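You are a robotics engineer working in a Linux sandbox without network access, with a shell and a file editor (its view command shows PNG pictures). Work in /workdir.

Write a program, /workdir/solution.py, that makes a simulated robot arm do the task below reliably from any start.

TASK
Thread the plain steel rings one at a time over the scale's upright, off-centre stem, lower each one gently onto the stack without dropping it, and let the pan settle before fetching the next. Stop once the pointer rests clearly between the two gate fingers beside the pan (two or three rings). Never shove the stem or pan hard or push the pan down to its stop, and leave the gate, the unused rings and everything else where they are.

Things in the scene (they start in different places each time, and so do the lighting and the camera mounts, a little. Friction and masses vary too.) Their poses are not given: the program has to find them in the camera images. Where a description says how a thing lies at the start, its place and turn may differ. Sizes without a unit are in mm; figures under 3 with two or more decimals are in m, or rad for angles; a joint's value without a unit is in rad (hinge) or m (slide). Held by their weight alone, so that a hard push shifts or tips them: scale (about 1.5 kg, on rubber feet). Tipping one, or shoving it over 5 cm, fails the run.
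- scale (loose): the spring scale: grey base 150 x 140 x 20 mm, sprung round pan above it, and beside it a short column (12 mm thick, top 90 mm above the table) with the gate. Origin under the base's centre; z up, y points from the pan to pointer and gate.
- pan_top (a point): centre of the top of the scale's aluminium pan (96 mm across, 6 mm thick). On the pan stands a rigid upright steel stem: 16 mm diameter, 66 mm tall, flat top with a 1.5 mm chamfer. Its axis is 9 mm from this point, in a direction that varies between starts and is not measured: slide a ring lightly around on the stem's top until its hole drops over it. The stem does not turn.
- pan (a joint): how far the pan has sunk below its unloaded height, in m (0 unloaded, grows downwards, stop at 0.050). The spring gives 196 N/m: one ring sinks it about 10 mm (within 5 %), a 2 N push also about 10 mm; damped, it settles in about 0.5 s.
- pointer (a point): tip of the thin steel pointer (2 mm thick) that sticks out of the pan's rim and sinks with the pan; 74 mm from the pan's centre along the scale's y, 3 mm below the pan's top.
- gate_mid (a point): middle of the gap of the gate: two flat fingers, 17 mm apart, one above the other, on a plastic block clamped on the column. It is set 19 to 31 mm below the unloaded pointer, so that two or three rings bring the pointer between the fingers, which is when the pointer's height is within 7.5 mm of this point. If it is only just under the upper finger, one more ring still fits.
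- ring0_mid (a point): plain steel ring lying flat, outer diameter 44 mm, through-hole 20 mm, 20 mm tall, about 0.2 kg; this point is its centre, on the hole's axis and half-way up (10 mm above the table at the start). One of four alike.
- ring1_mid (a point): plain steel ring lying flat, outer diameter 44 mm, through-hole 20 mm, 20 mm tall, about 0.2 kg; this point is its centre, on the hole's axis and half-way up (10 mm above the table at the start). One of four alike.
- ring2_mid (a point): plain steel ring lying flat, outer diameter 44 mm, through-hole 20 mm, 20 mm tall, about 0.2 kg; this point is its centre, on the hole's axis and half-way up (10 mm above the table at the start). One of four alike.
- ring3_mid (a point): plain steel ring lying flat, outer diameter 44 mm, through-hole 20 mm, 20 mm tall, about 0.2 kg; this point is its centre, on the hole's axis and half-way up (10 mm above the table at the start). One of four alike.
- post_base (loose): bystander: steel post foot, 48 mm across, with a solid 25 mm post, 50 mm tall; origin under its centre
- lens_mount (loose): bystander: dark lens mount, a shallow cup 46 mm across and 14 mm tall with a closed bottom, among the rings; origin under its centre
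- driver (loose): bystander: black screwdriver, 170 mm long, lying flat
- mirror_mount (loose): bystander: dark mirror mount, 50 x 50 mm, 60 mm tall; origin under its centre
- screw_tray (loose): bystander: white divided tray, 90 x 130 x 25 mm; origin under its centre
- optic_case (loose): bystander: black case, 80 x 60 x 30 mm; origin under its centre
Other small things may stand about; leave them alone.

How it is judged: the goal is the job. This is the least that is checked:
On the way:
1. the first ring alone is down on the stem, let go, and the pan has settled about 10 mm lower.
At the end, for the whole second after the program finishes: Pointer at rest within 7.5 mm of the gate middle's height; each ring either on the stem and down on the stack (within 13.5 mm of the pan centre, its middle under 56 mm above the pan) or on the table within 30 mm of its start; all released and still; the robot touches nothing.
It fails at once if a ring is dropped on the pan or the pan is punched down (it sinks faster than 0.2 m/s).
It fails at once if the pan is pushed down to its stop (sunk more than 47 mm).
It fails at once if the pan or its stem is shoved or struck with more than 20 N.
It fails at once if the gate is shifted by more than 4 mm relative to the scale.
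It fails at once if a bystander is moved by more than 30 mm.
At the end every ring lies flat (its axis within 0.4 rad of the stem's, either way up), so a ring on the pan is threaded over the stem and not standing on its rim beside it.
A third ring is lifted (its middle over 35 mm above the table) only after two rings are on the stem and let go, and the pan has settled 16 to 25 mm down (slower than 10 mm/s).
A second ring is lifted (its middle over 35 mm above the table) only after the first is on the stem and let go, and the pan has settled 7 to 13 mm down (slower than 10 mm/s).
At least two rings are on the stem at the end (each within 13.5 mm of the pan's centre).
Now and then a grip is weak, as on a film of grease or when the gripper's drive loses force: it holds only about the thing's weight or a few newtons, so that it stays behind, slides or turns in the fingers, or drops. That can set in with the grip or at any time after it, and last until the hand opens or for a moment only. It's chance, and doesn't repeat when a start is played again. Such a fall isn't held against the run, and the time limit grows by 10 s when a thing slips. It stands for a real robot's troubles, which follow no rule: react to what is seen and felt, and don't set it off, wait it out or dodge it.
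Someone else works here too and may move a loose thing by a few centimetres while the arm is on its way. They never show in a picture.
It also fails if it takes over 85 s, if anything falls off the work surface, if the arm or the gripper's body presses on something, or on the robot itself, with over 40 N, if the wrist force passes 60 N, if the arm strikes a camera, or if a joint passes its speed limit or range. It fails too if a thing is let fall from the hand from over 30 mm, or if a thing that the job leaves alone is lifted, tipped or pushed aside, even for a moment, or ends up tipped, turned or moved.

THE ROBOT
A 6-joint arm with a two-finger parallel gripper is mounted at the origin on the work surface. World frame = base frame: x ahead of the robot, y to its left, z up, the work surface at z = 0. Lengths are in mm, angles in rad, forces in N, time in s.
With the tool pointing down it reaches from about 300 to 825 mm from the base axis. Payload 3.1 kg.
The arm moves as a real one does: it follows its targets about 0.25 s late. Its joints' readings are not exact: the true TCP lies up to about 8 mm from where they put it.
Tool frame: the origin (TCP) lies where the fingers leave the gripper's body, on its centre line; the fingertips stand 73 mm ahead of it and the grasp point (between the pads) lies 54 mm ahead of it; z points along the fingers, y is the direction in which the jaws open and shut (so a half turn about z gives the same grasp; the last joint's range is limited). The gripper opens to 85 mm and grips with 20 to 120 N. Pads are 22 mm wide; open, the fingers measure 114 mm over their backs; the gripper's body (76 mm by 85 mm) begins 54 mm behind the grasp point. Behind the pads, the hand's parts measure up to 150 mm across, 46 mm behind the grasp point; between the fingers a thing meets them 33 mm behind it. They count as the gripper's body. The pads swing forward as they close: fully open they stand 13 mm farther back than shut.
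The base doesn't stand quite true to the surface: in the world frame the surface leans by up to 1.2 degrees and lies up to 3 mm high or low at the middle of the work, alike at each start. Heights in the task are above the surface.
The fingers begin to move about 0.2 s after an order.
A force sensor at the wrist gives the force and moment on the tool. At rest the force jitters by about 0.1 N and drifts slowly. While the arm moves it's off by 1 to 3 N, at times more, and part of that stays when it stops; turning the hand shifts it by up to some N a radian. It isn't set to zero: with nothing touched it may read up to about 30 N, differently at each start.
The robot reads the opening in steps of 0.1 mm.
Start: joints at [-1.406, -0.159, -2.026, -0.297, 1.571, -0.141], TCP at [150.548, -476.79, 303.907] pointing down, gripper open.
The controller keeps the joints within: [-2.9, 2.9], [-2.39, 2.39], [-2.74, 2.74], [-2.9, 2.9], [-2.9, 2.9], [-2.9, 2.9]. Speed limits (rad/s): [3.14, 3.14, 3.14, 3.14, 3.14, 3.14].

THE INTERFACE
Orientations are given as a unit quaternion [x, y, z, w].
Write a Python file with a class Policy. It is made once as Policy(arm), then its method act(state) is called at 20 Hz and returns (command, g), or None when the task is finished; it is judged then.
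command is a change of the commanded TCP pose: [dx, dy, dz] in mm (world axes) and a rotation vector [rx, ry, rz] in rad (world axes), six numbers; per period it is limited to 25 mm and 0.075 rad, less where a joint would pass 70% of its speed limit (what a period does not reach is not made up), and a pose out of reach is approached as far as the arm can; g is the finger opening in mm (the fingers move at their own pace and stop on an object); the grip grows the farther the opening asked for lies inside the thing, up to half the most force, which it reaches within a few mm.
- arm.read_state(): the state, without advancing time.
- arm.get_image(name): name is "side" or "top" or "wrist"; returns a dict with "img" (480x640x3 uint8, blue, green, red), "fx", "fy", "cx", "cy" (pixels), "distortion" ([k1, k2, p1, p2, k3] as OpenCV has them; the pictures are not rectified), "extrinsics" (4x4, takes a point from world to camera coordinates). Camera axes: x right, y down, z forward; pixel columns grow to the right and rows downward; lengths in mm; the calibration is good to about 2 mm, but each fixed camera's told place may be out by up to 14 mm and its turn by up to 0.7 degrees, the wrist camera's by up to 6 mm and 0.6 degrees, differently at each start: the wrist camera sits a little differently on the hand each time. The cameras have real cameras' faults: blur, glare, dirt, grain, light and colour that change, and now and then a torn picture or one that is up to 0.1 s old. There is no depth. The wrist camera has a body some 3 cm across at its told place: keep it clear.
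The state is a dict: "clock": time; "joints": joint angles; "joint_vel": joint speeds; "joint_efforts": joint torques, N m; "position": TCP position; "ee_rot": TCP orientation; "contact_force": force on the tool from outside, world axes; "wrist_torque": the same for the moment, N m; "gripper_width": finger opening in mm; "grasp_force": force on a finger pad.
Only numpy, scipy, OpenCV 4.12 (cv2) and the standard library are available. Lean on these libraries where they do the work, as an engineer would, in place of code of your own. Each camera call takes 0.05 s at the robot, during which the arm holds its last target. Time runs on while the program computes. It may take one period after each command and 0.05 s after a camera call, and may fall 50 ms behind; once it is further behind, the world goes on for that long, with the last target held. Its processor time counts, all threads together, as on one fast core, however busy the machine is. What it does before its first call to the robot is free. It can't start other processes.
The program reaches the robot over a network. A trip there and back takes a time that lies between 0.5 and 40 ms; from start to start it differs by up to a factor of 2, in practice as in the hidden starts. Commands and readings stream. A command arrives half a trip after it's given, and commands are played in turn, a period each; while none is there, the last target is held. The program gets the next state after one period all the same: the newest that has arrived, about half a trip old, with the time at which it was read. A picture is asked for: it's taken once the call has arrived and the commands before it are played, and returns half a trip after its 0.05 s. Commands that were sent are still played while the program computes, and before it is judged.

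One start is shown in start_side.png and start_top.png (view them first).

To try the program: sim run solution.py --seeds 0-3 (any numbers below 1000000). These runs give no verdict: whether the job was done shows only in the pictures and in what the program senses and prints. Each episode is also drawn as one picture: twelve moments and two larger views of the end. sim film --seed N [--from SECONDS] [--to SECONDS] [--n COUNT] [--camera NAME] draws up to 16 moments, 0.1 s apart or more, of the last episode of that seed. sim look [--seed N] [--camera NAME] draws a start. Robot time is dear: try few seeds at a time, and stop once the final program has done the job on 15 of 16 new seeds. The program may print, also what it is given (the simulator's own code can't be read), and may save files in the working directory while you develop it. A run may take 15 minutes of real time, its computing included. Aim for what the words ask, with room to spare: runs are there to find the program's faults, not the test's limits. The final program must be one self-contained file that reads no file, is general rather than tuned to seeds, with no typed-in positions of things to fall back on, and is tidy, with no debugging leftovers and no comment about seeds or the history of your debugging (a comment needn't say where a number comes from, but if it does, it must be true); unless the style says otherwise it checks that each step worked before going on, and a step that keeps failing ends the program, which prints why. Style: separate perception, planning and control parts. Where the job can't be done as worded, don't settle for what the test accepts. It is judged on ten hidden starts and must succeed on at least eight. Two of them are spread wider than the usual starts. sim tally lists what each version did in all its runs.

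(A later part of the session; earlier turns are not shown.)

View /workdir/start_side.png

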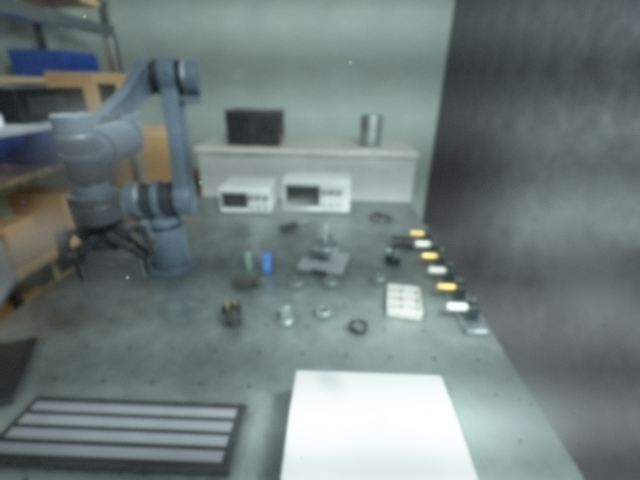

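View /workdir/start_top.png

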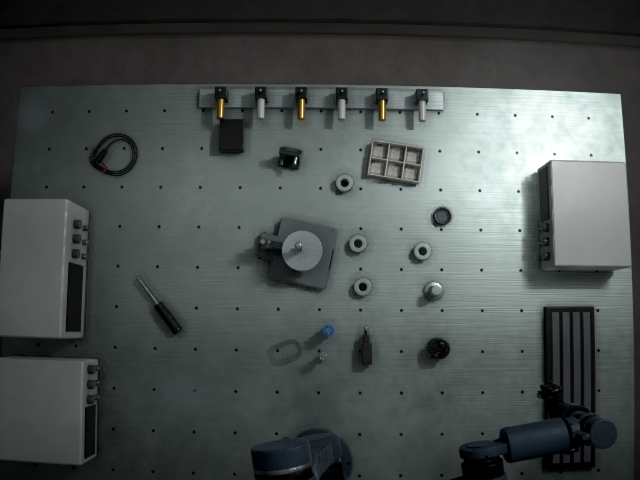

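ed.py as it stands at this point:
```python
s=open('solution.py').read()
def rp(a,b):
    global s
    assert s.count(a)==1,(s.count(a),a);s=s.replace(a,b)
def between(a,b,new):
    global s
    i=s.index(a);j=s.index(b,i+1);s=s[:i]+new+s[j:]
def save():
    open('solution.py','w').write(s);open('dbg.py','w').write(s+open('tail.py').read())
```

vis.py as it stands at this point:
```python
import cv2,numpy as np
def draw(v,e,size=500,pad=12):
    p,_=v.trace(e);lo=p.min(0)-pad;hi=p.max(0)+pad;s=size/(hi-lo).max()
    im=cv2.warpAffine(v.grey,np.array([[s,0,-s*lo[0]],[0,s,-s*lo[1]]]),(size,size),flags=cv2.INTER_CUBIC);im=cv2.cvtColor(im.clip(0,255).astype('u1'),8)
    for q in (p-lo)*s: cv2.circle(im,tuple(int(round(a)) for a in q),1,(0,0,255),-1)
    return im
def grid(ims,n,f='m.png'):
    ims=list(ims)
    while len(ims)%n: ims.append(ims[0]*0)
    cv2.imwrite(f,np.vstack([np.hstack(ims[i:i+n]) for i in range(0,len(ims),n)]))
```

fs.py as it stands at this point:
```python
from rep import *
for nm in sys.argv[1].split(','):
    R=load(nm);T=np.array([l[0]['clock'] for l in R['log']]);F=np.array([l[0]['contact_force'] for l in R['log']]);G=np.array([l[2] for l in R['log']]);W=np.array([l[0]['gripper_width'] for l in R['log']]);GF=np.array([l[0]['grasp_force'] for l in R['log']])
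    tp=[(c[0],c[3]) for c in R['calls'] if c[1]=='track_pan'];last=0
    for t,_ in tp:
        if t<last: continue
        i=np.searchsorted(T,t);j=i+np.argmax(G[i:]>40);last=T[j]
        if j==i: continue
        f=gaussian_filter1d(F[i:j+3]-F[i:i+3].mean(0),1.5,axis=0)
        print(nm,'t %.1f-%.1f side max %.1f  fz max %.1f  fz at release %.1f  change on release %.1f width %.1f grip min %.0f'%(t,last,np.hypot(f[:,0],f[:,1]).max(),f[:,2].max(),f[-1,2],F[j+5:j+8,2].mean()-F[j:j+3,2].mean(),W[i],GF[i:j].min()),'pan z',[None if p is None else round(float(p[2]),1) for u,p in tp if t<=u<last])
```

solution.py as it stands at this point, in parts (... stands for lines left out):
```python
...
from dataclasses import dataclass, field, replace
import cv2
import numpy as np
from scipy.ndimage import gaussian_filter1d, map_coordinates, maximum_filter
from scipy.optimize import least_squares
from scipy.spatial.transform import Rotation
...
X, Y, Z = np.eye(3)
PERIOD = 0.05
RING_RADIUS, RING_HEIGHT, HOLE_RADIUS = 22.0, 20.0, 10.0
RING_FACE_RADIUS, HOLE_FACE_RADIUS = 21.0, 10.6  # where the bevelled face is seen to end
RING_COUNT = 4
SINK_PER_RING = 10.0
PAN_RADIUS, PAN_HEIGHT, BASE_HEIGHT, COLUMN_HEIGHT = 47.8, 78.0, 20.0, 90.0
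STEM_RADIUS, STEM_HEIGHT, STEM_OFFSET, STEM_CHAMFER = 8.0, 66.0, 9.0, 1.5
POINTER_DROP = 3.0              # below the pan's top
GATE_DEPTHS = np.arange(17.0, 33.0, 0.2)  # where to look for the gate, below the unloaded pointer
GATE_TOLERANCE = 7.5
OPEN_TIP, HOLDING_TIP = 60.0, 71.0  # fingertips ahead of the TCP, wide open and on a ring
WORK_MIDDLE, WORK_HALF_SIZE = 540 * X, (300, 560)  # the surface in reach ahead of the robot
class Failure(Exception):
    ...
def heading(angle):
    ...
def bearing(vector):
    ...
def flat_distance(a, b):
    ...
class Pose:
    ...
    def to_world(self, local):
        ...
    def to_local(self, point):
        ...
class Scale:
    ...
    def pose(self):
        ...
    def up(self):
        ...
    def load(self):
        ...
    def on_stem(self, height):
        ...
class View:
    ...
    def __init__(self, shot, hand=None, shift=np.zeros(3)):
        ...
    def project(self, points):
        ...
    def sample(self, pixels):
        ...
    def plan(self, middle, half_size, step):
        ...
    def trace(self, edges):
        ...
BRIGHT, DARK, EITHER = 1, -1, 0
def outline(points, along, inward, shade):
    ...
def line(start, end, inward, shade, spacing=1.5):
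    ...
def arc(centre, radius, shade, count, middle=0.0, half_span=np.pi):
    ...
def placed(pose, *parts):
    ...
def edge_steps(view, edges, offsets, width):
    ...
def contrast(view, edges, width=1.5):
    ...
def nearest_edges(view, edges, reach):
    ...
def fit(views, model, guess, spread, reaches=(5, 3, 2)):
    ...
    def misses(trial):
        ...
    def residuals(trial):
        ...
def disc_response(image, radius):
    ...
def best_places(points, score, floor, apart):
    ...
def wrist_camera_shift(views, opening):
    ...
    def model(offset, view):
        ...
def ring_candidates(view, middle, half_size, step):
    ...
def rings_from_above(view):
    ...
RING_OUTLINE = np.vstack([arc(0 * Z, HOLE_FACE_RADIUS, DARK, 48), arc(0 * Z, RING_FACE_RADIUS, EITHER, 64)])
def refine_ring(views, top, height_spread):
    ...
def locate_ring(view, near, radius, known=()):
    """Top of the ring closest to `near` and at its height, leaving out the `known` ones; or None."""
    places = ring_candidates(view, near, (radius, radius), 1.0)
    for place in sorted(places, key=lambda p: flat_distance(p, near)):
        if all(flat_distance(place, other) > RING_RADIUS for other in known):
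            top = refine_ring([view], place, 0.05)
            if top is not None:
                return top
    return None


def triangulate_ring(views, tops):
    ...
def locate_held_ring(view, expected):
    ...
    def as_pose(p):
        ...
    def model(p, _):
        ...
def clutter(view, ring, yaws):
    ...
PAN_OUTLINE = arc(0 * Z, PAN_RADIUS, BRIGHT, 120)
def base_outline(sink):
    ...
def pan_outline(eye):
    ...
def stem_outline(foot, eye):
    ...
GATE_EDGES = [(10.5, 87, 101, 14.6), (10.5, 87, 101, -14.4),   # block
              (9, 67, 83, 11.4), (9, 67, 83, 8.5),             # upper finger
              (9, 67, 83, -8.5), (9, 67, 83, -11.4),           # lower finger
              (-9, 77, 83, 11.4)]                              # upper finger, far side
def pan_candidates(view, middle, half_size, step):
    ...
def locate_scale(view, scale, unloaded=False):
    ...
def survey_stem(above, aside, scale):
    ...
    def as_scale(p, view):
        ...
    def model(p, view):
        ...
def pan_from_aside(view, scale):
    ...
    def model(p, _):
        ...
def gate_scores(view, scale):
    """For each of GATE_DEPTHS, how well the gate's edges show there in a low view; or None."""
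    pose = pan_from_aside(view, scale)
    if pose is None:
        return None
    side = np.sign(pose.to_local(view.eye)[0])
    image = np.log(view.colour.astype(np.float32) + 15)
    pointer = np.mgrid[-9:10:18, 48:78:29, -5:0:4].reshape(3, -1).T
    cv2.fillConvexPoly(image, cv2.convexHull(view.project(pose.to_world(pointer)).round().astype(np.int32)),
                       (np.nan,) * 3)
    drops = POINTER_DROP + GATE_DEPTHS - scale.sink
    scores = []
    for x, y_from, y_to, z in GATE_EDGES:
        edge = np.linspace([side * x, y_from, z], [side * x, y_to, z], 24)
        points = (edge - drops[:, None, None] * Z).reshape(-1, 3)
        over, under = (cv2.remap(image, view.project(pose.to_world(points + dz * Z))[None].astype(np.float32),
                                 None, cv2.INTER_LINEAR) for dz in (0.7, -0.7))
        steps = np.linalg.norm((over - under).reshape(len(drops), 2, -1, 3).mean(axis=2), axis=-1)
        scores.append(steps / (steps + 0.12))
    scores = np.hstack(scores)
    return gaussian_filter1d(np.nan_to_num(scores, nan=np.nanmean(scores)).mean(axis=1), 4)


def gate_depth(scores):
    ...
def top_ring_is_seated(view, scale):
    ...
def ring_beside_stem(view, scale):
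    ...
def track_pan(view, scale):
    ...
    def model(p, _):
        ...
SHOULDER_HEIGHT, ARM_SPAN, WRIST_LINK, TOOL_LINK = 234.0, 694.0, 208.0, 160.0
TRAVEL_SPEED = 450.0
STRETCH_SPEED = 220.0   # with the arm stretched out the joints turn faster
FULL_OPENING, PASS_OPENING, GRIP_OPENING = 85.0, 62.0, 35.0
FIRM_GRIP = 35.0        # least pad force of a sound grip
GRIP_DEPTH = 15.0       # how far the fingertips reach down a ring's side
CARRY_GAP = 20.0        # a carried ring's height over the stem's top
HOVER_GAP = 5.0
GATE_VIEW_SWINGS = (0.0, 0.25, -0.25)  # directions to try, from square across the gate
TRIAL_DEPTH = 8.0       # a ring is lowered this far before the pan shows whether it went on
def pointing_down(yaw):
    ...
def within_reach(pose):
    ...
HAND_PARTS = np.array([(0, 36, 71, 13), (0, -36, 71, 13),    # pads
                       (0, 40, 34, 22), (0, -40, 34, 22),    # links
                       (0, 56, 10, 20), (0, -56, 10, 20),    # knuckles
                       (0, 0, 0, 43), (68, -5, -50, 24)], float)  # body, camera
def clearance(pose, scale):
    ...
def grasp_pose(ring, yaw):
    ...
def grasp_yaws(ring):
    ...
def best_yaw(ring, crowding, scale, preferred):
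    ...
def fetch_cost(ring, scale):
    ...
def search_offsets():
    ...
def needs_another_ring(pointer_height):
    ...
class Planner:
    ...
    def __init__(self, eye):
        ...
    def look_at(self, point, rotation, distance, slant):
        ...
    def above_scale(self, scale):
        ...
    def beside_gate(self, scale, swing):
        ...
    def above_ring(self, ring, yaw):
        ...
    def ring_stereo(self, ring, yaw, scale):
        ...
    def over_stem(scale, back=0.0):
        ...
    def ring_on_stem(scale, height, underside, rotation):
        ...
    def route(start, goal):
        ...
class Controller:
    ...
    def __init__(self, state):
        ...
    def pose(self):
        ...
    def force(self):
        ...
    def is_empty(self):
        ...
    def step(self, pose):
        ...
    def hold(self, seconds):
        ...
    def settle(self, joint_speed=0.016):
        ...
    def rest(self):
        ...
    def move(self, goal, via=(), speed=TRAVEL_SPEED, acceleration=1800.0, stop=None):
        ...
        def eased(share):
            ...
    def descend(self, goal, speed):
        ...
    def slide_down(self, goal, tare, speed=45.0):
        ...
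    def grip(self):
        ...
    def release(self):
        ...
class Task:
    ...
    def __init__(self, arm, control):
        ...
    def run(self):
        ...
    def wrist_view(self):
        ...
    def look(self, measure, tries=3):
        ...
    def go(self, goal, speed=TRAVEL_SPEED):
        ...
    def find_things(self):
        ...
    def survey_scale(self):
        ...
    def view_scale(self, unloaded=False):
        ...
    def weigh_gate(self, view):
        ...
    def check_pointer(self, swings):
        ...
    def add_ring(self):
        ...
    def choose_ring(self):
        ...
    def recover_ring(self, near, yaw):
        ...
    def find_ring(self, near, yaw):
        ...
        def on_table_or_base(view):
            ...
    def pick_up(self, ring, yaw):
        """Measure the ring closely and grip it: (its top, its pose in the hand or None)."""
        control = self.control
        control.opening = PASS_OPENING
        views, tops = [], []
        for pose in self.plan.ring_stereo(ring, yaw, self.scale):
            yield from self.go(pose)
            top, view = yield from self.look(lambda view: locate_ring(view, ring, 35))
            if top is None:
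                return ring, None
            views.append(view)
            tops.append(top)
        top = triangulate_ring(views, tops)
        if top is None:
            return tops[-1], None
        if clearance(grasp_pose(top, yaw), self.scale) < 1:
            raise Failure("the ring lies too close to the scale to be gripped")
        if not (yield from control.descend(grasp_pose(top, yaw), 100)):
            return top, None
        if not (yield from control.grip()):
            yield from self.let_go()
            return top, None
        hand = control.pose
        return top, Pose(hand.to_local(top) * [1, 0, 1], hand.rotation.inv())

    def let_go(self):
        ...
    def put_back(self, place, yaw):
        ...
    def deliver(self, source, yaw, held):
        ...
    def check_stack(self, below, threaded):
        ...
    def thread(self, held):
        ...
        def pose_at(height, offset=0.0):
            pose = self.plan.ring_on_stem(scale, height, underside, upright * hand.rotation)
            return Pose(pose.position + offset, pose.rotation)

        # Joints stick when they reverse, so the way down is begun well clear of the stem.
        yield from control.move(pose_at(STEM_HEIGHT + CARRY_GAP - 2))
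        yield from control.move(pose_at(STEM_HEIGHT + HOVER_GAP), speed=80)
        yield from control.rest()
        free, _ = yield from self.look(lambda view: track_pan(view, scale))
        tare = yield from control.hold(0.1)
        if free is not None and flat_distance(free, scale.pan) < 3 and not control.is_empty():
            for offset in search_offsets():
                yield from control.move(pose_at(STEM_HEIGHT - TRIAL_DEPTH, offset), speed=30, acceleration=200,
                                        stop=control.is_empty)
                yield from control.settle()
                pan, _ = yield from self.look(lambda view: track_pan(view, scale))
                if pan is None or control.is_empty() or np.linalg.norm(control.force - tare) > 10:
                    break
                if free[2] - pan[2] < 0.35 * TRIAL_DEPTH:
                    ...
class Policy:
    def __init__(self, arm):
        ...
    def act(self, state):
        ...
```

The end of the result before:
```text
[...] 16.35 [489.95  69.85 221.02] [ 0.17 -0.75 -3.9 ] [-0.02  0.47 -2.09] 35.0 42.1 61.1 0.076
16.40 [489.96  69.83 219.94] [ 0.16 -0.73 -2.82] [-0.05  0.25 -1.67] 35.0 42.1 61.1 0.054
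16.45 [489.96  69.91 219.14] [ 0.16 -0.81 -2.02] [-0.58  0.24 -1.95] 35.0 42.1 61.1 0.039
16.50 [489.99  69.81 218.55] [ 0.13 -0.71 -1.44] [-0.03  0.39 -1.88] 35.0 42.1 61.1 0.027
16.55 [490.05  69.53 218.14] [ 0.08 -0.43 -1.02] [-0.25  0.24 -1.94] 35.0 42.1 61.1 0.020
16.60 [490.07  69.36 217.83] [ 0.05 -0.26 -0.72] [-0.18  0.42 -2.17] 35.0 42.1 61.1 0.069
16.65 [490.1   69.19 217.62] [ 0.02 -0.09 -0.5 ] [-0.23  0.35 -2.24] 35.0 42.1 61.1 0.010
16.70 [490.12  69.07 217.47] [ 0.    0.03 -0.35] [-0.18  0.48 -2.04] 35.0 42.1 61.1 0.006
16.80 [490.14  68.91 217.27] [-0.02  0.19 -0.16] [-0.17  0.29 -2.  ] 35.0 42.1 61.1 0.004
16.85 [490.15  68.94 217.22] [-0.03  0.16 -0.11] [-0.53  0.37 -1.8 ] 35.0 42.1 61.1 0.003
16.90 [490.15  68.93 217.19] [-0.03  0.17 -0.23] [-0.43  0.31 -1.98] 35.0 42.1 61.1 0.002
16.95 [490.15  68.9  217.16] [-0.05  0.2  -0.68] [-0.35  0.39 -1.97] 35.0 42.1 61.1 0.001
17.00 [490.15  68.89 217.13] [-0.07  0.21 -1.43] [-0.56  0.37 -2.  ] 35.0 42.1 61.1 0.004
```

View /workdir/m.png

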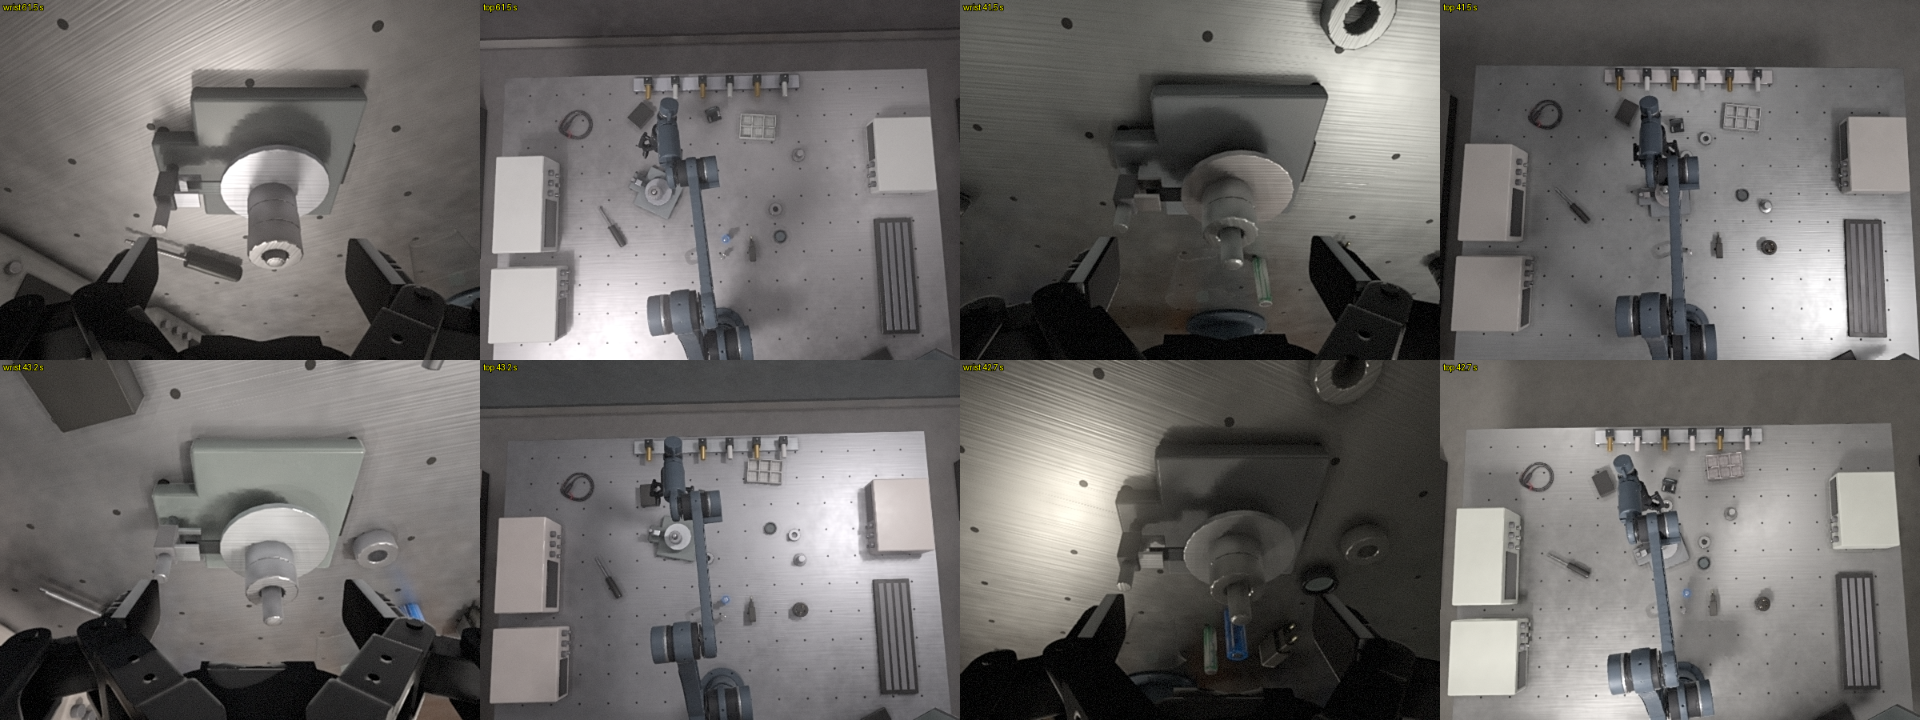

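```bash
cd /workdir; python3 - <<'E'
from ed import *
rp('''        if clearance(grasp_pose(top, yaw), self.scale) < 1:
            raise Failure("the ring lies too close to the scale to be gripped")
        if not (yield from control.descend(grasp_pose(top, yaw), 100)):
''','''        grasp = grasp_pose(top, yaw)
        if clearance(grasp, self.scale) < 1:
            raise Failure("the ring lies too close to the scale to be gripped")
        # A last look, with the fingertips just above the ring, in case it has been moved meanwhile.
        yield from control.move(Pose(grasp.position + (GRIP_DEPTH + 4) * Z, grasp.rotation), speed=160)
        yield from control.settle(0.08)
        latest, _ = yield from self.look(lambda view: locate_ring(view, top, 45), tries=1)
        if latest is not None and flat_distance(latest, top) > 6:
            return latest, None
        if not (yield from control.descend(grasp, 60)):
''')
rp("flat_distance(place, other) > RING_RADIUS for","flat_distance(place, other) > 1.5 * RING_RADIUS for")
rp("0.35 * TRIAL_DEPTH","0.45 * TRIAL_DEPTH")
rp("    pointer = np.mgrid[-9:10:18, 48:78:29, -5:0:4].reshape(3, -1).T\n","    # The pointer is blanked out, so that its edges are not taken for the gate's.\n    pointer = [(x, y, z) for x in (-9, 9) for y in (48, 77) for z in (-5, -1)]\n")
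save()
E
cat > ends.py <<'E'
import cv2,numpy as np,re
from vis import grid
grid([cv2.resize(cv2.imread(f)[675:],None,fx=.8,fy=.8) for f in re.findall(r'/workdir/pics/\S+png',open('o.txt').read())],2)
E
sim run dbg.py --seeds 200-205 | tee o.txt|grep -v drawn; N=$(grep -o 'r[0-9]\{5\}' o.txt|paste -sd,); python3 fs.py $N; python3 rep.py $N survey_stem,gate_scores,locate_ring,locate_held_ring o | grep -v 'gate_sc' | sed 's/fits \[array.*)\]//' ; python3 ends.py
```

View /workdir/m.png

```text
seed 200: ran (63.09 s, 0.12 s of it while the program computed)
  peaks (forces smoothed over 0.04 s; joint_speed as a share of its limit): {'wrist_N': 4.61, 'joint_speed': 0.52}
  printed:
    REC r26330
    The gate shows only faintly; going by the best fit to all views of it.
    Done: 3 rings, pointer -1.5 mm from the gate's middle.
seed 201: ran (63.54 s, 0.14 s of it while the program computed)
  peaks (forces smoothed over 0.04 s; joint_speed as a share of its limit): {'wrist_N': 4.76, 'joint_speed': 0.51}
  printed:
    REC r40325
    Done: 3 rings, pointer -3.5 mm from the gate's middle.
seed 202: ran (61.23 s, 0.12 s of it while the program computed)
  peaks (forces smoothed over 0.04 s; joint_speed as a share of its limit): {'wrist_N': 5.4, 'joint_speed': 0.54}
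  printed:
    REC r84887
    Done: 3 rings, pointer -2.9 mm from the gate's middle.
seed 203: ran (60.14 s, 0.12 s of it while the program computed)
  peaks (forces smoothed over 0.04 s; joint_speed as a share of its limit): {'wrist_N': 4.98, 'joint_speed': 0.51}; upsets: ['ring0 was moved 23 mm at 7.4 s']
  printed:
    REC r56636
    The gate shows only faintly; going by the best fit to all views of it.
    Done: 3 rings, pointer -2.3 mm from the gate's middle.
seed 204: ran (43.86 s, 0.07 s of it while the program computed)
  peaks (forces smoothed over 0.04 s; joint_speed as a share of its limit): {'wrist_N': 4.49, 'joint_speed': 0.47}
  printed:
    REC r10126
    Done: 2 rings, pointer +3.4 mm from the gate's middle.
seed 205: ran (43.08 s, 0.07 s of it while the program computed)
  peaks (forces smoothed over 0.04 s; joint_speed as a share of its limit): {'wrist_N': 4.49, 'joint_speed': 0.62}; upsets: ['ring0 was moved 21 mm at 7.8 s']
  printed:
    REC r65158
    Done: 2 rings, pointer +1.8 mm from the gate's middle.
6 run
r26330 t 17.5-21.5 side max 0.6  fz max 1.9  fz at release 1.9  change on release 0.1 width 41.3 grip min 66 pan z [58.4, 71.5]
r26330 t 34.6-37.9 side max 0.6  fz max 1.9  fz at release 1.9  change on release 0.3 width 41.6 grip min 62 pan z [61.1, 61.1]
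r26330 t 55.2-57.7 side max 0.8  fz max 2.1  fz at release 2.1  change on release -0.2 width 41.8 grip min 61 pan z [50.9, 51.0]
r40325 t 17.8-21.9 side max 0.6  fz max 2.1  fz at release 2.1  change on release -0.1 width 41.6 grip min 62 pan z [70.9, 70.9]
r40325 t 35.6-39.0 side max 0.5  fz max 2.3  fz at release 2.3  change on release -0.1 width 41.5 grip min 63 pan z [61.1, 61.2]
r40325 t 55.5-58.2 side max 0.7  fz max 2.1  fz at release 2.1  change on release -0.3 width 42.1 grip min 61 pan z [51.3, 51.2]
r84887 t 17.4-21.4 side max 0.7  fz max 2.1  fz at release 2.1  change on release -0.2 width 42.1 grip min 61 pan z [71.8, 71.8]
r84887 t 34.6-37.9 side max 0.7  fz max 2.0  fz at release 2.0  change on release 0.1 width 42.1 grip min 61 pan z [62.3, 62.0]
r84887 t 53.3-55.8 side max 0.4  fz max 1.9  fz at release 1.9  change on release 0.1 width 41.9 grip min 61 pan z [52.1, 51.8]
r56636 t 17.0-20.9 side max 0.7  fz max 2.2  fz at release 2.2  change on release -0.3 width 42.1 grip min 61 pan z [69.2, 69.1]
r56636 t 33.2-36.5 side max 0.5  fz max 2.2  fz at release 2.2  change on release -0.1 width 41.6 grip min 61 pan z [59.8, 60.6]
r56636 t 51.4-54.0 side max 0.4  fz max 2.2  fz at release 2.2  change on release -0.3 width 41.2 grip min 65 pan z [49.8, 50.0]
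r10126 t 16.8-20.9 side max 0.7  fz max 1.9  fz at release 1.9  change on release -0.0 width 42.1 grip min 61 pan z [71.0, 71.2]
r10126 t 34.9-38.2 side max 0.5  fz max 2.3  fz at release 2.3  change on release -0.2 width 41.2 grip min 66 pan z [60.9, 61.4]
r65158 t 17.7-21.7 side max 0.5  fz max 1.9  fz at release 1.9  change on release 0.1 width 41.7 grip min 61 pan z [70.7, 70.8]
r65158 t 34.6-37.9 side max 0.5  fz max 1.9  fz at release 1.9  change on release -0.1 width 41.9 grip min 61 pan z [60.6, 60.5]
r26330
  6.5 #4 survey_stem pan [553.35 210.62  70.17] yaw -0.30 lean [0.53 1.09] stem [8.45 1.07] 8.52 sink 0.0 [[0.93], [0.9, 0.9]]
      depth 29.0 peak/median 1.11 peak/other 1.04
  8.6 #6 locate_ring [438.37, -63.8, 12.17] [[0.95]]
 10.2 #7 locate_ring [438.97, -65.05, 12.17] [[0.79]]
 11.4 #8 locate_ring [437.65, -65.14, 12.17] [[0.93]]
 12.4 #9 locate_ring [438.05, -65.48, 13.92] [[0.72]]
 16.5 #11 locate_held_ring held [-0.7   0.32 56.14] exp [-0.61  0.03 56.66]  [[0.72], [0.7]]
 25.7 #16 locate_ring [608.98, -217.56, 12.17] [[0.97]]
 27.2 #17 locate_ring [610.09, -218.44, 12.17] [[0.87]]
 28.5 #18 locate_ring [608.9, -218.76, 12.17] [[0.71]]
 29.4 #19 locate_ring [609.23, -219.38, 14.13] [[0.88]]
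 33.6 #21 locate_held_ring held [-0.78  0.04 56.28] exp [-0.86  0.31 56.84]  [[0.61], [0.61]]
      depth 28.2 peak/median 1.29 peak/other 1.19
      depth 28.4 peak/median 1.30 peak/other 1.09
      depth 28.0 peak/median 1.27 peak/other 1.22
 46.4 #29 locate_ring [510.12, -87.09, 12.17] [[0.98]]
 48.1 #30 locate_ring [511.19, -88.5, 12.17] [[0.75]]
 49.3 #31 locate_ring [509.77, -88.48, 12.17] [[0.91]]
 50.3 #32 locate_ring [510.29, -89.18, 14.15] [[0.78]]
 54.2 #34 locate_held_ring held [-0.24 -0.14 55.39] exp [-0.73  0.31 56.75]  [[0.64], [0.63]]
      depth 28.2 peak/median 1.53 peak/other 1.35
r40325
  6.4 #4 survey_stem pan [521.51 158.64  70.13] yaw 0.10 lean [-0.69  1.21] stem [ 1.67 -8.84] 9.00 sink 0.0 [[0.93], [0.87, 0.79]]
      depth 27.0 peak/median 1.13 peak/other 1.03
  8.8 #6 locate_ring [436.7, -165.3, 12.13] [[0.97]]
 10.4 #7 locate_ring [437.5, -165.79, 12.13] [[0.82]]
 11.6 #8 locate_ring [435.4, -166.43, 12.12] [[0.74]]
 12.7 #9 locate_ring [435.49, -165.48, 15.4] [[0.82]]
 16.8 #11 locate_held_ring held [-0.81  0.03 56.61] exp [-0.51  0.23 56.75]  [[0.85], [0.85]]
 26.3 #16 locate_ring [354.95, -236.56, 12.13] [[0.98]]
 27.9 #17 locate_ring [355.32, -237.38, 12.13] [[0.68]]
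 29.1 #18 locate_ring [353.19, -237.79, 12.12] [[0.83]]
 30.2 #19 locate_ring [353.08, -237.14, 15.33] [[0.83]]
 34.6 #21 locate_held_ring held [-0.06  0.03 55.49] exp [-0.1   0.14 56.76]  [[0.84], [0.87]]
      depth 25.4 peak/median 1.30 peak/other 1.28
      depth 25.8 peak/median 1.26 peak/other 1.17
 46.6 #28 locate_ring [455.66, -256.31, 12.13] [[0.98]]
 48.1 #29 locate_ring [456.42, -256.4, 12.13] [[0.79]]
 49.3 #30 locate_ring [454.53, -256.68, 12.12] [[0.81]]
 50.3 #31 locate_ring [454.67, -256.2, 15.14] [[0.79]]
 54.5 #33 locate_held_ring held [-0.31  0.05 56.06] exp [-0.13  0.04 56.82]  [[0.79], [0.82]]
      depth 25.6 peak/median 1.56 peak/other 1.31
r84887
  6.2 #4 survey_stem pan [578.95 180.13  70.45] yaw 0.21 lean [-0.27  0.72] stem [8.72 1.22] 8.80 sink 0.0 [[0.92], [0.87, 0.89]]
      depth 27.0 peak/median 1.36 peak/other 1.27
  8.6 #6 locate_ring [483.95, -14.18, 12.44] [[0.88]]
 10.2 #7 locate_ring [484.25, -13.92, 12.44] [[0.83]]
 11.4 #8 locate_ring [484.13, -15.08, 12.44] [[0.76]]
 12.5 #9 locate_ring [483.92, -14.3, 14.92] [[0.79]]
 16.4 #11 locate_held_ring held [-1.42  0.1  57.04] exp [-0.26  0.11 56.87]  [[0.72], [0.81]]
 25.7 #16 locate_ring [653.05, -217.94, 12.44] [[0.98]]
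 27.3 #17 locate_ring [653.7, -218.52, 12.44] [[0.84]]
 28.6 #18 locate_ring [653.29, -217.86, 12.44] [[0.89]]
 29.6 #19 locate_ring [654.1, -218.16, 13.77] [[0.74]]
 33.6 #21 locate_held_ring held [ 0.38  0.18 56.17] exp [-0.78  0.2  56.75]  [[0.75], [0.84]]
      depth 26.8 peak/median 1.50 peak/other 1.45
 44.3 #27 locate_ring [520.34, -188.15, 12.44] [[0.93]]
 45.9 #28 locate_ring [520.67, -187.92, 12.44] [[0.79]]
 47.1 #29 locate_ring [519.98, -189.03, 12.44] [[0.83]]
 48.1 #30 locate_ring [519.88, -188.7, 14.58] [[0.79]]
 52.3 #32 locate_held_ring held [-1.17  0.07 56.34] exp [-0.41  0.11 56.85]  [[0.89], [0.92]]
      depth 26.4 peak/median 1.49 peak/other 1.39
r56636
  6.2 #4 survey_stem pan [664.47 126.86  69.65] yaw -0.26 lean [0.07 1.03] stem [-1.16  9.01] 9.09 sink 0.0 [[0.88], [0.85, 0.85]]
      depth 27.4 peak/median 1.22 peak/other 1.05
  8.2 #6 locate_ring [568.96, -211.35, 11.65] [[1.0]]
  9.8 #7 locate_ring [569.33, -212.04, 11.65] [[0.94]]
 11.0 #8 locate_ring [567.88, -212.43, 11.65] [[0.96]]
 11.9 #9 locate_ring [568.53, -212.29, 15.26] [[0.82]]
 16.0 #11 locate_held_ring held [-0.87  0.18 57.16] exp [-0.82  0.2  56.8 ]  [[0.73], [0.75]]
 24.6 #16 locate_ring [542.89, -82.05, 11.65] [[1.0]]
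 26.1 #17 locate_ring [543.26, -82.87, 11.65] [[0.89]]
 27.4 #18 locate_ring [541.97, -83.18, 11.65] [[0.9]]
 28.4 #19 locate_ring [542.68, -83.0, 15.47] [[0.76]]
 32.3 #21 locate_held_ring held [-0.64  0.2  57.69] exp [-0.75  0.11 56.73]  [[0.72], [0.76]]
      depth 26.4 peak/median 1.18 peak/other 1.16
 42.7 #27 locate_ring [476.69, -115.49, 11.65] [[0.99]]
 44.2 #28 locate_ring [477.3, -116.16, 11.65] [[0.88]]
 45.5 #29 locate_ring [475.71, -116.52, 11.65] [[0.9]]
 46.5 #30 locate_ring [476.8, -116.29, 16.49] [[0.83]]
 50.5 #32 locate_held_ring held [-0.92  0.16 57.91] exp [-0.85 -0.01 56.71]  [[0.71], [0.73]]
      depth 24.2 peak/median 1.50 peak/other 1.40
r10126
  6.3 #4 survey_stem pan [464.32 256.72  70.68] yaw -0.25 lean [0.12 1.26] stem [-0.17  9.03] 9.03 sink 0.0 [[0.89], [0.91, 0.81]]
      depth 25.6 peak/median 1.44 peak/other 1.27
  8.2 #6 locate_ring [555.33, 21.72, 12.68] [[0.98]]
  9.7 #7 locate_ring [556.39, 21.72, 12.67] [[0.91]]
 10.9 #8 locate_ring [555.86, 20.82, 12.68] [[0.96]]
 12.0 #9 locate_ring [556.65, 20.73, 14.09] [[0.88]]
 15.8 #11 locate_held_ring held [-0.72  0.47 57.21] exp [-0.77  0.15 56.86]  [[0.77], [0.8]]
 24.9 #16 locate_ring [688.4, -38.83, 12.68] [[0.95]]
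 26.4 #17 locate_ring [689.04, -38.85, 12.67] [[0.85]]
 28.3 #18 locate_ring [688.81, -39.66, 12.67] [[0.92]]
 29.2 #19 locate_ring [689.37, -39.85, 13.27] [[0.9]]
 33.3 #21 locate_held_ring held [ 0.17  0.35 56.7 ] exp [ 0.25  0.37 56.64]  [[0.78], [0.8]]
      depth 23.4 peak/median 1.42 peak/other 1.37
r65158
  6.6 #4 survey_stem pan [647.14  90.09  70.52] yaw -0.29 lean [-0.1   1.41] stem [-9.57  1.3 ] 9.66 sink 0.0 [[0.8], [0.87, 0.84]]
      depth 21.6 peak/median 1.46 peak/other 1.29
  8.5 #6 locate_ring [534.57, -104.46, 12.52] [[0.94]]
 10.6 #7 locate_ring [535.65, -105.14, 12.52] [[0.82]]
 11.8 #8 locate_ring [534.61, -104.61, 12.52] [[0.88]]
 12.8 #9 locate_ring [535.4, -104.88, 14.45] [[0.79]]
 16.7 #11 locate_held_ring held [-0.42  0.11 56.3 ] exp [-0.75  0.05 56.75]  [[0.69], [0.75]]
 25.8 #16 locate_ring [507.0, -275.5, 12.52] [[0.94]]
 27.2 #17 locate_ring [508.04, -275.62, 12.52] [[0.87]]
 28.4 #18 locate_ring [506.35, -276.3, 12.52] [[0.88]]
 29.4 #19 locate_ring [507.79, -275.56, 15.99] [[0.79]]
 33.6 #21 locate_held_ring held [-0.89  0.04 56.54] exp [-0.42  0.2  56.8 ]  [[0.74], [0.72]]
      depth 20.8 peak/median 1.91 peak/other 1.41
```

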